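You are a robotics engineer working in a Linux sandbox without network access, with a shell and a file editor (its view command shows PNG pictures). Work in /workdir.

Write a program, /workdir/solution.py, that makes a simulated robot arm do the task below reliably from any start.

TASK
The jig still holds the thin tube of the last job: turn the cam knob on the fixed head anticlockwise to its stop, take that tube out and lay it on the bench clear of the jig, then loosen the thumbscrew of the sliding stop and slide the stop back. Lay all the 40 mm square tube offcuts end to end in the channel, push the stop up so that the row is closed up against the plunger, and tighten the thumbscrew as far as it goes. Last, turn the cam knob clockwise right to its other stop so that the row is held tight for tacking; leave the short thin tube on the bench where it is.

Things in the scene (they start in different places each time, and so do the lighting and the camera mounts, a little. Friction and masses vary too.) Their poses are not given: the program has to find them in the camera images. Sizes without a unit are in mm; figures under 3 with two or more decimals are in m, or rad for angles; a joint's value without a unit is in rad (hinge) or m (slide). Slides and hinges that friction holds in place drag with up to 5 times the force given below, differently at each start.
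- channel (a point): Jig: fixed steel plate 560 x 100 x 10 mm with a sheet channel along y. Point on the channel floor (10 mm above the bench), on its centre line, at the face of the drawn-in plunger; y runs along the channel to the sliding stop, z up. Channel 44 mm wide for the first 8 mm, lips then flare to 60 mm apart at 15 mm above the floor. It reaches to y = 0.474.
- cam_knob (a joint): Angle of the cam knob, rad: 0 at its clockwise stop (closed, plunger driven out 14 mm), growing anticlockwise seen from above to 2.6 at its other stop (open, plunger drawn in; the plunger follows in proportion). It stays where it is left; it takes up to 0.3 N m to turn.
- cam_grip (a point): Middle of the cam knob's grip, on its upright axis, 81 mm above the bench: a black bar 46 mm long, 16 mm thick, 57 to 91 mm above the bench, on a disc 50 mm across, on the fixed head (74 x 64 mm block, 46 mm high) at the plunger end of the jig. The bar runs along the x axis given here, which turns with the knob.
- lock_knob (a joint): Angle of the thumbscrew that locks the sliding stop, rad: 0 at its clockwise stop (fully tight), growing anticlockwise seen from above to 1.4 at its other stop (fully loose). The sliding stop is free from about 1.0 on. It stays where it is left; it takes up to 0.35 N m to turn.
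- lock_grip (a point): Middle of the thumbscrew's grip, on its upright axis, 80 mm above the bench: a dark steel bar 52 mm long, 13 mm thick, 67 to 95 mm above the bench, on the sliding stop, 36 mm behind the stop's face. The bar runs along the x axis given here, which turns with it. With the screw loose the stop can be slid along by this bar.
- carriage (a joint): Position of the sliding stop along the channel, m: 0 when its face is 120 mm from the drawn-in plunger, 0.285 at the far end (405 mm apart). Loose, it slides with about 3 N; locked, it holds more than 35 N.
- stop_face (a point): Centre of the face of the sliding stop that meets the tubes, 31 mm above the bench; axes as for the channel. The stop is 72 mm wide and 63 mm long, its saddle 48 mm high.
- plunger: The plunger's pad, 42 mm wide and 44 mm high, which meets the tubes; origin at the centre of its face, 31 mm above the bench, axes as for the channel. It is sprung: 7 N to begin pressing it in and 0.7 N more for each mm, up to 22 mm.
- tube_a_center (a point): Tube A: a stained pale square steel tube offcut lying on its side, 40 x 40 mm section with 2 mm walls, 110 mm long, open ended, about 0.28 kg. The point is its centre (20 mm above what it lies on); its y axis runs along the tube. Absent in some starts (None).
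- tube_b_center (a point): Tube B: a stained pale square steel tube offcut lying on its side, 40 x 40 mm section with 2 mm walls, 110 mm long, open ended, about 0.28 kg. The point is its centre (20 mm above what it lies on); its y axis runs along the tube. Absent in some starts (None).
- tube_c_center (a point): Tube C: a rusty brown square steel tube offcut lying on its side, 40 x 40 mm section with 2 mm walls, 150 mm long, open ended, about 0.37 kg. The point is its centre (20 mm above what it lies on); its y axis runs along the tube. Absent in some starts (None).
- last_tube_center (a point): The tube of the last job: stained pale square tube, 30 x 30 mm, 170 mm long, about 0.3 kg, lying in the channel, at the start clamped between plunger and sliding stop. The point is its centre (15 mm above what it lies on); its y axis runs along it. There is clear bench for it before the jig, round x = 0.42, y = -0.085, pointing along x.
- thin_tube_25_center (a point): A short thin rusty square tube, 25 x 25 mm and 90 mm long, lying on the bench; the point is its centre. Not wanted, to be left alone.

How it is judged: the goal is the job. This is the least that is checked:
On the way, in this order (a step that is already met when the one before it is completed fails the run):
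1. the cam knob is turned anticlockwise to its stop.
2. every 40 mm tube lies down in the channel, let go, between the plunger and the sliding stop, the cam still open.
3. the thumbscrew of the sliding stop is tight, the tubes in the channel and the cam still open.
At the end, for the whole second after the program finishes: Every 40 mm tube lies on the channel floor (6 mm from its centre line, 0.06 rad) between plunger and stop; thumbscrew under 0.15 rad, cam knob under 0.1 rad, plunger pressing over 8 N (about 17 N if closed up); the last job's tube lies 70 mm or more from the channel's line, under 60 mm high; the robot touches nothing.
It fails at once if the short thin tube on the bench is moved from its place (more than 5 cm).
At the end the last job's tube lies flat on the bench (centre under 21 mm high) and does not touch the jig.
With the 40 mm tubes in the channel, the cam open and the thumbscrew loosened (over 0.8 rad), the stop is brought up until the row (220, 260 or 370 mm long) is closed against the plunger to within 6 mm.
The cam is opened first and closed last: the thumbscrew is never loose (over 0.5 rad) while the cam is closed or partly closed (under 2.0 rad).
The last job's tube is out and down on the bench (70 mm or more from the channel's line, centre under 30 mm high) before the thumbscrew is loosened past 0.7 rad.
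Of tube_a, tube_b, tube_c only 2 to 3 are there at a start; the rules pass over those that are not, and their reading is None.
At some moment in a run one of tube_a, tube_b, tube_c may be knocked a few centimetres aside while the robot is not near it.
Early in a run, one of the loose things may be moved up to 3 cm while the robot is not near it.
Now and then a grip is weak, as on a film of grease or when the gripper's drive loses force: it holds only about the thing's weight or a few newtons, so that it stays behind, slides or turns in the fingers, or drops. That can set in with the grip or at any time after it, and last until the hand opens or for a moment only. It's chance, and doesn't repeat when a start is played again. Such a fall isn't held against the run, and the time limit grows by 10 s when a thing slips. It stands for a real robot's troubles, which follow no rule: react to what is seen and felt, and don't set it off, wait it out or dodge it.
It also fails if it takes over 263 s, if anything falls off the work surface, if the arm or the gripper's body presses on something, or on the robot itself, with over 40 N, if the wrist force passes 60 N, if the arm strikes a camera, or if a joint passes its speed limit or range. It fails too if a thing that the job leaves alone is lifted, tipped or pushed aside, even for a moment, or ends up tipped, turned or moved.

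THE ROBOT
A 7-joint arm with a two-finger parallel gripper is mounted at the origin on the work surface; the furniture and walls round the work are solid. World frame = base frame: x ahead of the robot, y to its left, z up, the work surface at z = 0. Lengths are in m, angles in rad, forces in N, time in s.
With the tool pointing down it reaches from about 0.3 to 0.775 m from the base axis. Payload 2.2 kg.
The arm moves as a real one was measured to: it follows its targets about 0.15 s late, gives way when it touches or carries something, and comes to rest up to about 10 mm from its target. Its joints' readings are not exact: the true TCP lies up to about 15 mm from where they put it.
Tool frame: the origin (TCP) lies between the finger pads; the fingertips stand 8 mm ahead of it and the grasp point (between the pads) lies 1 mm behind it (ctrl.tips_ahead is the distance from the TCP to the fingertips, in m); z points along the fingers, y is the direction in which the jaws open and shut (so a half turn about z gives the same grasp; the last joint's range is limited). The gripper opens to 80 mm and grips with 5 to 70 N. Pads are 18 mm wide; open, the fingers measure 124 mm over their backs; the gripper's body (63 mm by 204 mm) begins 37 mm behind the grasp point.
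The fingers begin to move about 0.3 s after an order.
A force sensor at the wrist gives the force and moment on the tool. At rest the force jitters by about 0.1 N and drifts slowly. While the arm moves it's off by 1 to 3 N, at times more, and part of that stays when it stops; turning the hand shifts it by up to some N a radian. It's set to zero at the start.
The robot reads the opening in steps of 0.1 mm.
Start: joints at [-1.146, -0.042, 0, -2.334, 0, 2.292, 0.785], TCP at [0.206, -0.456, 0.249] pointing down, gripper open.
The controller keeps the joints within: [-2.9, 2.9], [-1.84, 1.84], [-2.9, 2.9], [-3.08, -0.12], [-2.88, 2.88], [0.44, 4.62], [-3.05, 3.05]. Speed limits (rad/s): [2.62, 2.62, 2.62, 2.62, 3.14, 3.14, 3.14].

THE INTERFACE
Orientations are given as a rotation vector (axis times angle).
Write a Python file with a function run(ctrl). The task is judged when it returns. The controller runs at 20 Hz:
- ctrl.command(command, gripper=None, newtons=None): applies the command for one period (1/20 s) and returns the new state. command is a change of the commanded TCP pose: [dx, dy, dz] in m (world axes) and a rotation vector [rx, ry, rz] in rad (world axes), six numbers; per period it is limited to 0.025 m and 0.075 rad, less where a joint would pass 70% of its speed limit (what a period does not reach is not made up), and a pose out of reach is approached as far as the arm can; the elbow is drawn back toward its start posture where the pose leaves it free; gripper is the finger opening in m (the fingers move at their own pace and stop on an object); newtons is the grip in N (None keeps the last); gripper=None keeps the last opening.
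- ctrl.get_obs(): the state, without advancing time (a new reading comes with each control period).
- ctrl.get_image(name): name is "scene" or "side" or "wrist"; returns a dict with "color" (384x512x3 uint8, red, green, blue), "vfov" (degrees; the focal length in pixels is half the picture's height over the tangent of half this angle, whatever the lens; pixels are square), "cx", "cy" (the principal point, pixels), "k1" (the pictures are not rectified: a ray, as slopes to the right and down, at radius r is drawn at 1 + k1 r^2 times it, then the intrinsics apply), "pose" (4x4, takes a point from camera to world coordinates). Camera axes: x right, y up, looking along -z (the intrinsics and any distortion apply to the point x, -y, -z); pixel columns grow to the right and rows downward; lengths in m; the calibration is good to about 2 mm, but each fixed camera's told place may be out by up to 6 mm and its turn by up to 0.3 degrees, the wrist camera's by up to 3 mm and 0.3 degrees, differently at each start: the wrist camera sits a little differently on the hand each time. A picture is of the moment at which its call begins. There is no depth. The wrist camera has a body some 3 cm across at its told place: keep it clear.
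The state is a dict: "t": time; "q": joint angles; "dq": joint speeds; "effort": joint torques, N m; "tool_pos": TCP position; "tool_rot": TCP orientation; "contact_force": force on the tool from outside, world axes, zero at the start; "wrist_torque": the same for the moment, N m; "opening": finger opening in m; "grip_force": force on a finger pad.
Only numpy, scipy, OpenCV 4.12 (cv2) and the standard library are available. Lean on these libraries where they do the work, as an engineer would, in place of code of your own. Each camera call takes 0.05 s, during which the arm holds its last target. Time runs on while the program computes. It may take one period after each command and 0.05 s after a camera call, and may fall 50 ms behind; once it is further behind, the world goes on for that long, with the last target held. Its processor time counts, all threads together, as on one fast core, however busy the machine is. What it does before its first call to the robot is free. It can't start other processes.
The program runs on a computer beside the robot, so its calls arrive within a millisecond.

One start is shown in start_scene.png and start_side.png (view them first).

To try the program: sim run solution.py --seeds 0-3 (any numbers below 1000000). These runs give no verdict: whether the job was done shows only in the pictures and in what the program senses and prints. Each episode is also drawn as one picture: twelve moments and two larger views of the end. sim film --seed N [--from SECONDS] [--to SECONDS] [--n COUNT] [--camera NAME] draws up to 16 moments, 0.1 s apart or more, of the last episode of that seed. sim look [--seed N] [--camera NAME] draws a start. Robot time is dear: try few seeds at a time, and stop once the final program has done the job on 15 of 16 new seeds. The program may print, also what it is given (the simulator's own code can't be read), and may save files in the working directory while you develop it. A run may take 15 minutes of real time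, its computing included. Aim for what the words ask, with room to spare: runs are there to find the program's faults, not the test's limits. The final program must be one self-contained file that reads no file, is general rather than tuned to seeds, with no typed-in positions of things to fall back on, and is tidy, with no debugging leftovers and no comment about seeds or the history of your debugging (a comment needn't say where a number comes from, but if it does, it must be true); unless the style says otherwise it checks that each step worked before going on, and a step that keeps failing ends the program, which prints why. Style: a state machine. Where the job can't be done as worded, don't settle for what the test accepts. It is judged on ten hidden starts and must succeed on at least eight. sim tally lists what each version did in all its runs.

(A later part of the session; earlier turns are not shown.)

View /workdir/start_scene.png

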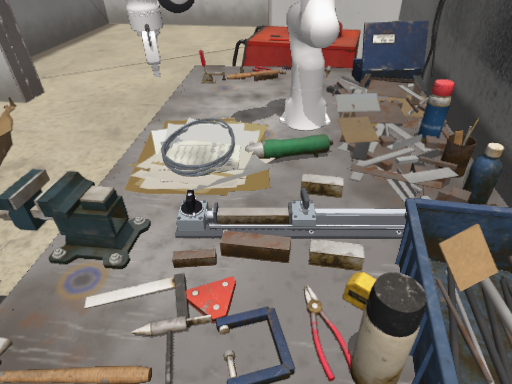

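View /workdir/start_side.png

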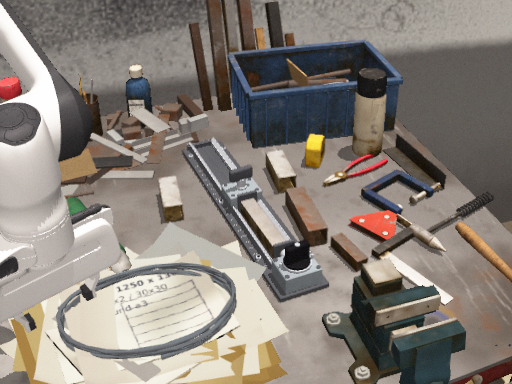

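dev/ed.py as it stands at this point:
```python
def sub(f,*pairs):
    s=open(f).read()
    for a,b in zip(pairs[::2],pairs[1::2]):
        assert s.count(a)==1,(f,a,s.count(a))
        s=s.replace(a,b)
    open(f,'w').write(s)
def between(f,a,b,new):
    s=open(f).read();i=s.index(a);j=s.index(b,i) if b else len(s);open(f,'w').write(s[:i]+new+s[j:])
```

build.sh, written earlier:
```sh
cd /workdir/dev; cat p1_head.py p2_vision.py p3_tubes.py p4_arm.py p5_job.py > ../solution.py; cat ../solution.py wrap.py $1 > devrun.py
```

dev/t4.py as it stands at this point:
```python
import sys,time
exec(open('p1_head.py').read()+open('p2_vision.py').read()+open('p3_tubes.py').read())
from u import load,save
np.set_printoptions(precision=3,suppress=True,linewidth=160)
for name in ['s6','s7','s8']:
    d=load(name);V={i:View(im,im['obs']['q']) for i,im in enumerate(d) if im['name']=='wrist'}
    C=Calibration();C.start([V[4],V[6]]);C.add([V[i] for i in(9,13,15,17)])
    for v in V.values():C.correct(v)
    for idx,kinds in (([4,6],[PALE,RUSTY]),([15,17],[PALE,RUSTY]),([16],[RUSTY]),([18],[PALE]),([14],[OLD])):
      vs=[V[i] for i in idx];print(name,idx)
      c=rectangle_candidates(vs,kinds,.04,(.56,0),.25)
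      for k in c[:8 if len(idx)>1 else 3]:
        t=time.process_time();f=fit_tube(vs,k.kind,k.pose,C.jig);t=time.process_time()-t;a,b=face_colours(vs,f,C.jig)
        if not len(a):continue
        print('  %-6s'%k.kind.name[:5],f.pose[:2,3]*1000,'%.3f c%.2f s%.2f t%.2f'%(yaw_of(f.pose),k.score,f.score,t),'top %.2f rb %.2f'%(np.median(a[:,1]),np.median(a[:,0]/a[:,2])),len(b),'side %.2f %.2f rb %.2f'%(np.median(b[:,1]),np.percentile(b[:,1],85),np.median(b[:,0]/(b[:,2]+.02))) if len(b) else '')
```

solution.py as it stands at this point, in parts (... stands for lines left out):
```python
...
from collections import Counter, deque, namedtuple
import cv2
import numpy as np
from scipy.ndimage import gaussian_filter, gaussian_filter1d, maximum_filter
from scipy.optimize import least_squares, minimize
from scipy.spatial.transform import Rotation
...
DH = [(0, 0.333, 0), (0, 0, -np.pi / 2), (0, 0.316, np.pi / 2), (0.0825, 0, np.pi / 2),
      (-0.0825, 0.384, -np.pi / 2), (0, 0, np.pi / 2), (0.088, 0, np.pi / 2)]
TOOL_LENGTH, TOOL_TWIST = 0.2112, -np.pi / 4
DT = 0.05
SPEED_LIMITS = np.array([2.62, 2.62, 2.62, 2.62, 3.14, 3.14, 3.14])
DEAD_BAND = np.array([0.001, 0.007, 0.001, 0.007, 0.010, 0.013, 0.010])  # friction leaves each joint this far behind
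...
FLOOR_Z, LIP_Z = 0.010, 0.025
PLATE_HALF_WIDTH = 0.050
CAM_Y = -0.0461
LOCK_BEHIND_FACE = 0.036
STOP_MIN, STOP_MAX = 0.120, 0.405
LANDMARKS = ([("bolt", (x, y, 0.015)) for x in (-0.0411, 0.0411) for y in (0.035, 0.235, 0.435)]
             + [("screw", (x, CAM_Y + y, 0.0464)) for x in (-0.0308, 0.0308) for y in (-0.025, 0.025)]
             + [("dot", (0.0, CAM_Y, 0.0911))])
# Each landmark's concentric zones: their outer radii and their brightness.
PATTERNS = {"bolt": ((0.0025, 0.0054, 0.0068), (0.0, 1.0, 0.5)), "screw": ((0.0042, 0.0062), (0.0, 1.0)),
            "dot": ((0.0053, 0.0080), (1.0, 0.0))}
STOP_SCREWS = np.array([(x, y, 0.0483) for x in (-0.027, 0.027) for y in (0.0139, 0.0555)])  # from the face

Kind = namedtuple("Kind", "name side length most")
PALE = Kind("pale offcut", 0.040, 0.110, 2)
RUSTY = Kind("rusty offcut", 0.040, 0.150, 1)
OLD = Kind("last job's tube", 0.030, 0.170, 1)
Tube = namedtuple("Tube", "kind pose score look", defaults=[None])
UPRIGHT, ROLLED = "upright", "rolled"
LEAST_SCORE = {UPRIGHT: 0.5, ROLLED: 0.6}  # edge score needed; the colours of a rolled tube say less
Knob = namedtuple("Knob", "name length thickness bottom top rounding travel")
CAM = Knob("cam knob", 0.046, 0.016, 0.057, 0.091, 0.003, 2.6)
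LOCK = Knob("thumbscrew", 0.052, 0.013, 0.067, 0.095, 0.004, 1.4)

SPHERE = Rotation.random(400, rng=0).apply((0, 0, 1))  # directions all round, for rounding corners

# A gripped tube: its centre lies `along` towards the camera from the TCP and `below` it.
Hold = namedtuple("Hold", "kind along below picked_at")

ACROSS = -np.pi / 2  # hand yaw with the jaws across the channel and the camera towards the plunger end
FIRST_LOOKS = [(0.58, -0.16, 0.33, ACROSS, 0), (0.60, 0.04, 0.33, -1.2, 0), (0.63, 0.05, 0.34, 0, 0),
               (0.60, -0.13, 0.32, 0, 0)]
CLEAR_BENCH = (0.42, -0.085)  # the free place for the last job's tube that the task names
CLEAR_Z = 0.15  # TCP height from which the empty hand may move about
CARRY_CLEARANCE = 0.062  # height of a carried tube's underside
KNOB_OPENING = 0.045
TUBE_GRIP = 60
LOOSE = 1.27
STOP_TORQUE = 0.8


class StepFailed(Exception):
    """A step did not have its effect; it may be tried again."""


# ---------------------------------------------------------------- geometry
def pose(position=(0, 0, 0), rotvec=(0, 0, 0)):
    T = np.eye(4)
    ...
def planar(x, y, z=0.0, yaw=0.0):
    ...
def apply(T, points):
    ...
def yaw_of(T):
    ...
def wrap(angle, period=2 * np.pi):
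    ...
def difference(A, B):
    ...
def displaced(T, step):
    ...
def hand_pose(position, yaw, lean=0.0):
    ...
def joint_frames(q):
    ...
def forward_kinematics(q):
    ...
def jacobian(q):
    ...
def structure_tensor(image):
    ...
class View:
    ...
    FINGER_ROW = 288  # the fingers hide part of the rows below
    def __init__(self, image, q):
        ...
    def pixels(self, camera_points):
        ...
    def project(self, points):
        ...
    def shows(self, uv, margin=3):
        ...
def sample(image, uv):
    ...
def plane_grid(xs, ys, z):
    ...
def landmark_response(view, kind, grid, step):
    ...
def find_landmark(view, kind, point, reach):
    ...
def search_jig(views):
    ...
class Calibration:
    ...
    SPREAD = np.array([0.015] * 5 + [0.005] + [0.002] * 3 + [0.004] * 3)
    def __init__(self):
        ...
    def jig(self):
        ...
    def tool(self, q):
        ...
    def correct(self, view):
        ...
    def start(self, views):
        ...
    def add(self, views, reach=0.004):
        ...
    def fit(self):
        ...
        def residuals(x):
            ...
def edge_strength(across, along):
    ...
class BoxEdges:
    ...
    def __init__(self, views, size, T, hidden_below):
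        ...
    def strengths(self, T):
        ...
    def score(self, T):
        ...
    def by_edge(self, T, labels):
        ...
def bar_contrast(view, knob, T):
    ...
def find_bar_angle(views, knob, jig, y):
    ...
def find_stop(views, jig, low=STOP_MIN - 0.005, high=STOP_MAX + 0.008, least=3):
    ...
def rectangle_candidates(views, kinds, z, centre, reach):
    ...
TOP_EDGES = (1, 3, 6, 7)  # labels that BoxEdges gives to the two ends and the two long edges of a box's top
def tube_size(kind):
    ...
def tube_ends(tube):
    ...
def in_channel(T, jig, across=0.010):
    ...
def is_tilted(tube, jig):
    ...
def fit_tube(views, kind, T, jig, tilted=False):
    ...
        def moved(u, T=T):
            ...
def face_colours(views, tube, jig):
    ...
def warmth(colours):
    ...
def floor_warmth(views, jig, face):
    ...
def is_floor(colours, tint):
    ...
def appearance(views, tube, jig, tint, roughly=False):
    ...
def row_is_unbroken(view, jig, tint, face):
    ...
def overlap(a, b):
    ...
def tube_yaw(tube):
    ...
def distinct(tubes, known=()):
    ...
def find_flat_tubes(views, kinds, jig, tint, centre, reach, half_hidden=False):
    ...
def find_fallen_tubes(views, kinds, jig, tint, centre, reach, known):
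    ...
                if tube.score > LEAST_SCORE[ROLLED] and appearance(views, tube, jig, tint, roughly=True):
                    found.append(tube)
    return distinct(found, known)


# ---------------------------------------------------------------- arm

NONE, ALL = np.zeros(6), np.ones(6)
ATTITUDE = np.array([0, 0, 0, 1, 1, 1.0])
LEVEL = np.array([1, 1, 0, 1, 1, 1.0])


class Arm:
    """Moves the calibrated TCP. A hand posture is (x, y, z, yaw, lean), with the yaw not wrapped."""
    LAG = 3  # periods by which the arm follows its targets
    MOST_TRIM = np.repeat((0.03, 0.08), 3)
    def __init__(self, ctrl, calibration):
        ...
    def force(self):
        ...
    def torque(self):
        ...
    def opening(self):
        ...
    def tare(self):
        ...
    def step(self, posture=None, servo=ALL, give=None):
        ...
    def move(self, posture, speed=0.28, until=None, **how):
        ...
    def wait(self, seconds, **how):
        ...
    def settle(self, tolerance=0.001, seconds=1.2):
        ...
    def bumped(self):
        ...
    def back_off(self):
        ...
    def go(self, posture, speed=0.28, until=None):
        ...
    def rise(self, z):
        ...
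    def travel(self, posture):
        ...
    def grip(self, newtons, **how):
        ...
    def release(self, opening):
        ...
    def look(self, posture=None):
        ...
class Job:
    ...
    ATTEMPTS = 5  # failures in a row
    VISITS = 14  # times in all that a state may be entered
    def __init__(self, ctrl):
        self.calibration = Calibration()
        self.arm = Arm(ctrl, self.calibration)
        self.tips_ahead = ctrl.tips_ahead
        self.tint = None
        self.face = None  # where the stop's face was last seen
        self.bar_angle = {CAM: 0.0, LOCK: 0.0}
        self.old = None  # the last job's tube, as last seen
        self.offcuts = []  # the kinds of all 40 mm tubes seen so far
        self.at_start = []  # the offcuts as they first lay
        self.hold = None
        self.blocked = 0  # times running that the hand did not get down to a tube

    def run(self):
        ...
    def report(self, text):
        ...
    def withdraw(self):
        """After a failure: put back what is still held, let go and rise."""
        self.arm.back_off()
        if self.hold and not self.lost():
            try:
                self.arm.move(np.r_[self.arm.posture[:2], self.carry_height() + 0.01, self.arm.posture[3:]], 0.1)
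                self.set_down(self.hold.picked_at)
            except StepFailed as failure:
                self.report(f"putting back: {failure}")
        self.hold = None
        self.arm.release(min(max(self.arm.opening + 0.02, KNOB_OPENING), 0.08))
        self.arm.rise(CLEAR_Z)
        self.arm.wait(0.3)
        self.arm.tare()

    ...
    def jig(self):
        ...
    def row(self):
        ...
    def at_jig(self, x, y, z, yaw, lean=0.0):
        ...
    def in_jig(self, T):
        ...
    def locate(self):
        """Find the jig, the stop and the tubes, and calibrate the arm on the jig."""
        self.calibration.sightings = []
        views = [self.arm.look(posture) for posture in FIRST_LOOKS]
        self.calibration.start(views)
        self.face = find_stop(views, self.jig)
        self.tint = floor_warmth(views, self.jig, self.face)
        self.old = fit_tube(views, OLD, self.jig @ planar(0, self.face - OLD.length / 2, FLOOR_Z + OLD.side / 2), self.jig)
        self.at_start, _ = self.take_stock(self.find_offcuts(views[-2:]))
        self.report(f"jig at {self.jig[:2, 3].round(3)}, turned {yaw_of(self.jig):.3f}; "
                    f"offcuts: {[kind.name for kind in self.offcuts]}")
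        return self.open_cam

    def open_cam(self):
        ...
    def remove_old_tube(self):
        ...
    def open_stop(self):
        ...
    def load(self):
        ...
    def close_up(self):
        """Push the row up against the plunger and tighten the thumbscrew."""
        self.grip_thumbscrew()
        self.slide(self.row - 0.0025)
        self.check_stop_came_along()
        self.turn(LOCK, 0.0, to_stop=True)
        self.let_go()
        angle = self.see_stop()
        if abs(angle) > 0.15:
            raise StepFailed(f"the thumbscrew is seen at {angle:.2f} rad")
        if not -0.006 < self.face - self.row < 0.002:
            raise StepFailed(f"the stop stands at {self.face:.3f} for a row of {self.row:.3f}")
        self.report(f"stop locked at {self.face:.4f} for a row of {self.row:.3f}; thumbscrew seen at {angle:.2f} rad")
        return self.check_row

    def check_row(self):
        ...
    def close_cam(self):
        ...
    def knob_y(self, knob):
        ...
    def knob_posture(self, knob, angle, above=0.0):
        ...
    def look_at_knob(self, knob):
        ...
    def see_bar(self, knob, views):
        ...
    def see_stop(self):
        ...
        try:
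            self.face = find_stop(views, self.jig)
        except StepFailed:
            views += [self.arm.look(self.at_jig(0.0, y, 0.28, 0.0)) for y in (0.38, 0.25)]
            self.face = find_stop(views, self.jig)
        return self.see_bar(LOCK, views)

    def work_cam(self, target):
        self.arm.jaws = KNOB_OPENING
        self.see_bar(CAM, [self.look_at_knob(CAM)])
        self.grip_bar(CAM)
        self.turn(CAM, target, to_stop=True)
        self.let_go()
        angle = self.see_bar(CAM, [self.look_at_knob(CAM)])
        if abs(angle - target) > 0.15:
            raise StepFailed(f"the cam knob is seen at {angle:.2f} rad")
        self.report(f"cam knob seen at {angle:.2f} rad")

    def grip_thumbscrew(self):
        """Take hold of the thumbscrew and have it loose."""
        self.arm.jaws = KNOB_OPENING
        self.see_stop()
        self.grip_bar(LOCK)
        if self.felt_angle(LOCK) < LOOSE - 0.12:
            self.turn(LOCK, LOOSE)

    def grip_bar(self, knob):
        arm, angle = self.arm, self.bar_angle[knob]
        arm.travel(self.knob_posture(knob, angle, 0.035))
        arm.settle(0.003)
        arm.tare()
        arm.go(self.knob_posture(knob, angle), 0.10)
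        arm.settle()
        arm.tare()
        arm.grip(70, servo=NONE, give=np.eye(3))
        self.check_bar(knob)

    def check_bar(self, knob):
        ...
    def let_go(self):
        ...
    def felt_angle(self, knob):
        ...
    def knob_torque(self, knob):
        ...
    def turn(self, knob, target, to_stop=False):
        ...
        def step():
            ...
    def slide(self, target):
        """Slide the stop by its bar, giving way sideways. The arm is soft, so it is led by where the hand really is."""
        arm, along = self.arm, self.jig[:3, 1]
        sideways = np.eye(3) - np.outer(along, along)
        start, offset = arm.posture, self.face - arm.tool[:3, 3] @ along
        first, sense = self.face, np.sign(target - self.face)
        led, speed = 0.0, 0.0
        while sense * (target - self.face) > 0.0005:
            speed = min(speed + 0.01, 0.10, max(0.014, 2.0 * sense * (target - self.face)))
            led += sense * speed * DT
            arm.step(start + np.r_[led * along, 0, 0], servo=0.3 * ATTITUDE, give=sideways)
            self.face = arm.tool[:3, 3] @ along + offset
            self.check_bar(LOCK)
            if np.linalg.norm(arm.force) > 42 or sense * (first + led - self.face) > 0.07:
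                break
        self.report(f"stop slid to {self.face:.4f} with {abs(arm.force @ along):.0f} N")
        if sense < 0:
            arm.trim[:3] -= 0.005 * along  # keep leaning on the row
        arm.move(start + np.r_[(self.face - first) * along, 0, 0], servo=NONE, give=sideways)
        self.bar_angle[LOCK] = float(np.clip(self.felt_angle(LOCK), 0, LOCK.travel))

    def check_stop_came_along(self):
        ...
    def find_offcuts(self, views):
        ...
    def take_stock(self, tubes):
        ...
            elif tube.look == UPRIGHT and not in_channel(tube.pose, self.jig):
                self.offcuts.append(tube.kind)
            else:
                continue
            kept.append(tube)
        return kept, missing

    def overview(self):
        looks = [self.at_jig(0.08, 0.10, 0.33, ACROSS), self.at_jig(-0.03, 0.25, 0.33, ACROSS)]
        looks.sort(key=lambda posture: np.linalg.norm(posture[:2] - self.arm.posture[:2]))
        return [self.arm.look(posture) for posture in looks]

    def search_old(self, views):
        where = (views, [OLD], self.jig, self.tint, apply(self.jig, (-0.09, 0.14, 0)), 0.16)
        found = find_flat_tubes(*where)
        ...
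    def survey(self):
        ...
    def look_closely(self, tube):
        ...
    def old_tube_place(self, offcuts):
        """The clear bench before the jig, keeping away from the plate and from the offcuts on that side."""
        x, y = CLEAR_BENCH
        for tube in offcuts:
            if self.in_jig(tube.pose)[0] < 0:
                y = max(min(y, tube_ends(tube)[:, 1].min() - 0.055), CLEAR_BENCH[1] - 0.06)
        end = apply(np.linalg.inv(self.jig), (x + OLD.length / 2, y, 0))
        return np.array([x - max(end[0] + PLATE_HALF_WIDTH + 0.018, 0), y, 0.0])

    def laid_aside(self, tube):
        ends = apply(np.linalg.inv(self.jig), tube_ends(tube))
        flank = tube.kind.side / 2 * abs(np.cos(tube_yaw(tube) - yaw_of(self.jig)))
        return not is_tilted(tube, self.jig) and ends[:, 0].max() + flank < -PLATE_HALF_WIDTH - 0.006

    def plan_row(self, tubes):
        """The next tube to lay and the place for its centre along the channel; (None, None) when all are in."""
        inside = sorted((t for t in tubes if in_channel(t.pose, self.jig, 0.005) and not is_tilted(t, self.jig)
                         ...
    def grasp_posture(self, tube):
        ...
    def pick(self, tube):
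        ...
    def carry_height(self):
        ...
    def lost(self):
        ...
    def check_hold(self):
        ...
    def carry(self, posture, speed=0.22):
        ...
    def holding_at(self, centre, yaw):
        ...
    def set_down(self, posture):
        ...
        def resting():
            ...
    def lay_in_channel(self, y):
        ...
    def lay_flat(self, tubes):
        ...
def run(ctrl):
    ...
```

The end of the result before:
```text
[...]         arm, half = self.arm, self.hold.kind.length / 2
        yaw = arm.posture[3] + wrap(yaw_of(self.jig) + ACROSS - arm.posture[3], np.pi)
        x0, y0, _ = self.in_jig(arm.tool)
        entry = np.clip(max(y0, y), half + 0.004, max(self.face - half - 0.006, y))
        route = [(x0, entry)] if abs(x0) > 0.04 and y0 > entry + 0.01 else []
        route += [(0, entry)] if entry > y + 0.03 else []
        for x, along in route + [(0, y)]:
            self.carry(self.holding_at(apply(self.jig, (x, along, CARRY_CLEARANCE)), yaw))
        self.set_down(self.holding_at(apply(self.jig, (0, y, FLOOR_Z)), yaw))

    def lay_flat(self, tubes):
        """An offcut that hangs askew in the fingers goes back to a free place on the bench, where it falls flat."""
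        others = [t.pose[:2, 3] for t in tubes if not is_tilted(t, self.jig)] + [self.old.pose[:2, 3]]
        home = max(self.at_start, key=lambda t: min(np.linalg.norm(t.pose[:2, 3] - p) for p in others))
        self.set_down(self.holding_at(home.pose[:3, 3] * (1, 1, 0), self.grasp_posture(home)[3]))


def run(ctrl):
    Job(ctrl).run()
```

```bash
cd /workdir/dev; python3 - <<'E'
from ed import *
sub('p5_job.py','PLATE_HALF_WIDTH + 0.018','PLATE_HALF_WIDTH + 0.024','PLATE_HALF_WIDTH - 0.006','PLATE_HALF_WIDTH - 0.010','self.row - 0.0025','self.row - 0.002',
'''        self.old = fit_tube(views, OLD, self.jig @ planar(0, self.face - OLD.length / 2, FLOOR_Z + OLD.side / 2), self.jig)
''','''        against_stop = self.jig @ planar(0, self.face - OLD.length / 2, FLOOR_Z + OLD.side / 2)
        self.old = fit_tube(views, OLD, against_stop, self.jig)
''','''        self.calibration.start(views)
''','''        self.calibration.start(views)
''','''        """Slide the stop by its bar, giving way sideways. The arm is soft, so it is led by where the hand really is."""''','''        """Slide the stop by its bar, giving way sideways. The arm is soft, so its goal runs on ahead
        until the hand has really covered the distance."""''',
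'    def overview(self):\n','    def overview(self):\n        """Two pictures that cover the jig and the bench on both sides of it, the nearer one first."""\n',
'    def laid_aside(self, tube):\n','    def laid_aside(self, tube):\n        """Whether a tube lies flat on the bench before the jig, clear of the plate."""\n',
'    def grip_bar(self, knob):\n','    def grip_bar(self, knob):\n        """Come down over a knob\'s bar and close the fingers on it."""\n',
'    def work_cam(self, target):\n','    def work_cam(self, target):\n        """Turn the cam knob to one of its stops, and see that it is there."""\n',
'        self.hold = None\n        self.blocked','        self.hold = None  # the tube in the fingers\n        self.blocked',
'        self.tint = None\n','        self.tint = None  # red to blue ratio of the channel\'s floor in this light\n')
sub('p1_head.py','KNOB_OPENING = 0.045\nTUBE_GRIP = 60\nLOOSE = 1.27\nSTOP_TORQUE = 0.8\n','''KNOB_OPENING = 0.045  # jaw opening round a knob's bar
TUBE_GRIP = 60  # N
LOOSE = 1.27  # thumbscrew angle at which the stop is slid
STOP_TORQUE = 0.8  # N m, well above a knob's friction: the knob stands against its stop
''','FIRST_LOOKS =','# Hand postures from which the wrist camera covers the bench in front of the robot.\nFIRST_LOOKS =',
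'Kind = namedtuple("Kind", "name side length most")','Kind = namedtuple("Kind", "name side length most")  # `most`: how many of the kind there can be')
sub('p4_arm.py','NONE, ALL = np','# Which of x, y, z and the three rotations are held to the goal.\nNONE, ALL = np')
E
sh build.sh; cd ..; awk 'length>120{print FILENAME": "FNR}' solution.py; wc -l solution.py; time sim run solution.py --seeds 100-103
```

```text
1237 solution.py
seed 100: ran (137.23 s, 4.48 s of it while the program computed)
  peaks (forces smoothed over 0.04 s; joint_speed as a share of its limit): {'wrist_N': 20.92, 'joint_speed': 0.63}
  printed:
       9.2 s  jig at [ 0.602 -0.21 ], turned 0.035; offcuts: ['rusty offcut', 'pale offcut']
      18.8 s  cam knob turned to 2.615 rad
      21.6 s  cam knob seen at 2.61 rad
      39.9 s  last job's tube set down, touching -0.5 mm from the expected height
      42.9 s  the last job's tube is on the bench
      50.1 s  thumbscrew turned to 1.234 rad
      52.5 s  stop slid to 0.3095 with 2 N
      55.4 s  the stop is back at 0.312
      73.9 s  pale offcut set down, touching +0.6 mm from the expected height
      82.9 s  load: the hand ran into something
      99.2 s  rusty offcut set down, touching -0.6 mm from the expected height
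     103.5 s  all offcuts lie in the channel
     114.0 s  stop slid to 0.2584 with 11 N
     117.5 s  thumbscrew turned to -0.020 rad
     120.3 s  stop locked at 0.2600 for a row of 0.260; thumbscrew seen at -0.01 rad
     133.0 s  cam knob turned to -0.014 rad
     135.9 s  cam knob seen at 0.01 rad
     135.9 s  done
seed 101: ran (135.04 s, 4.29 s of it while the program computed)
  peaks (forces smoothed over 0.04 s; joint_speed as a share of its limit): {'wrist_N': 20.49, 'joint_speed': 0.62}
  printed:
       9.2 s  jig at [ 0.622 -0.226], turned 0.124; offcuts: ['rusty offcut', 'pale offcut']
      18.8 s  cam knob turned to 2.632 rad
      21.4 s  cam knob seen at 2.61 rad
      39.7 s  last job's tube set down, touching -0.7 mm from the expected height
      42.6 s  the last job's tube is on the bench
      49.9 s  thumbscrew turned to 1.240 rad
      52.5 s  stop slid to 0.3098 with 11 N
      55.4 s  the stop is back at 0.311
      67.2 s  load: the rusty offcut slipped out of the fingers
      82.3 s  rusty offcut set down, touching -0.2 mm from the expected height
      96.5 s  pale offcut set down, touching -0.3 mm from the expected height
     100.7 s  all offcuts lie in the channel
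     111.7 s  stop slid to 0.2583 with 19 N
     115.3 s  thumbscrew turned to -0.027 rad
     118.1 s  stop locked at 0.2575 for a row of 0.260; thumbscrew seen at -0.01 rad
     130.8 s  cam knob turned to -0.016 rad
     133.7 s  cam knob seen at 0.01 rad
     133.7 s  done
seed 102: ran (140.8 s, 6.15 s of it while the program computed)
  peaks (forces smoothed over 0.04 s; joint_speed as a share of its limit): {'wrist_N': 37.42, 'joint_speed': 0.62}
  printed:
       9.2 s  jig at [ 0.591 -0.208], turned 0.083; offcuts: ['pale offcut', 'pale offcut', 'rusty offcut']
      19.7 s  cam knob turned to 2.613 rad
      22.6 s  cam knob seen at 2.61 rad
      40.8 s  last job's tube set down, touching -0.6 mm from the expected height
      43.7 s  the last job's tube is on the bench
      50.9 s  thumbscrew turned to 1.237 rad
      54.3 s  stop slid to 0.4006 with 5 N
      57.2 s  the stop is back at 0.403
      73.0 s  rusty offcut set down, touching -0.5 mm from the expected height
      88.1 s  pale offcut set down, touching +0.3 mm from the expected height
      97.9 s  load: the hand ran into something
     107.5 s  load: the hand ran into something
     117.5 s  load: the hand ran into something
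     128.2 s  load: the hand ran into something
     137.9 s  load: the hand ran into something
     139.5 s  giving up: the step load keeps failing
seed 103: ran (157.94 s, 7.79 s of it while the program computed)
  peaks (forces smoothed over 0.04 s; joint_speed as a share of its limit): {'wrist_N': 21.56, 'joint_speed': 0.64}
  printed:
       9.2 s  jig at [ 0.614 -0.228], turned 0.177; offcuts: ['rusty offcut', 'pale offcut']
      19.7 s  cam knob turned to 2.619 rad
      22.4 s  cam knob seen at 2.61 rad
      35.7 s  remove_old_tube: the last job's tube slipped out of the fingers
      46.7 s  remove_old_tube: the last job's tube slipped out of the fingers
      62.3 s  last job's tube set down, touching -0.6 mm from the expected height
      65.1 s  the last job's tube is on the bench
      72.6 s  thumbscrew turned to 1.239 rad
      75.3 s  stop slid to 0.3101 with 12 N
      78.2 s  the stop is back at 0.311
      87.3 s  load: only 1 offcuts were found
     105.3 s  pale offcut set down, touching -0.2 mm from the expected height
     120.8 s  rusty offcut set down, touching -0.4 mm from the expected height
     125.0 s  all offcuts lie in the channel
     135.5 s  stop slid to 0.2583 with 21 N
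     139.1 s  thumbscrew turned to -0.019 rad
     141.5 s  stop locked at 0.2585 for a row of 0.260; thumbscrew seen at 0.01 rad
     153.7 s  cam knob turned to -0.022 rad
     156.6 s  cam knob seen at 0.01 rad
     156.6 s  done
seed 100 drawn, picture: /workdir/pics/film_30_100.png
seed 101 drawn, picture: /workdir/pics/film_30_101.png
seed 102 drawn, picture: /workdir/pics/film_30_102.png
seed 103 drawn, picture: /workdir/pics/film_30_103.png
4 run

real	1m53.519s
user	0m0.029s
sys	0m0.004s
```

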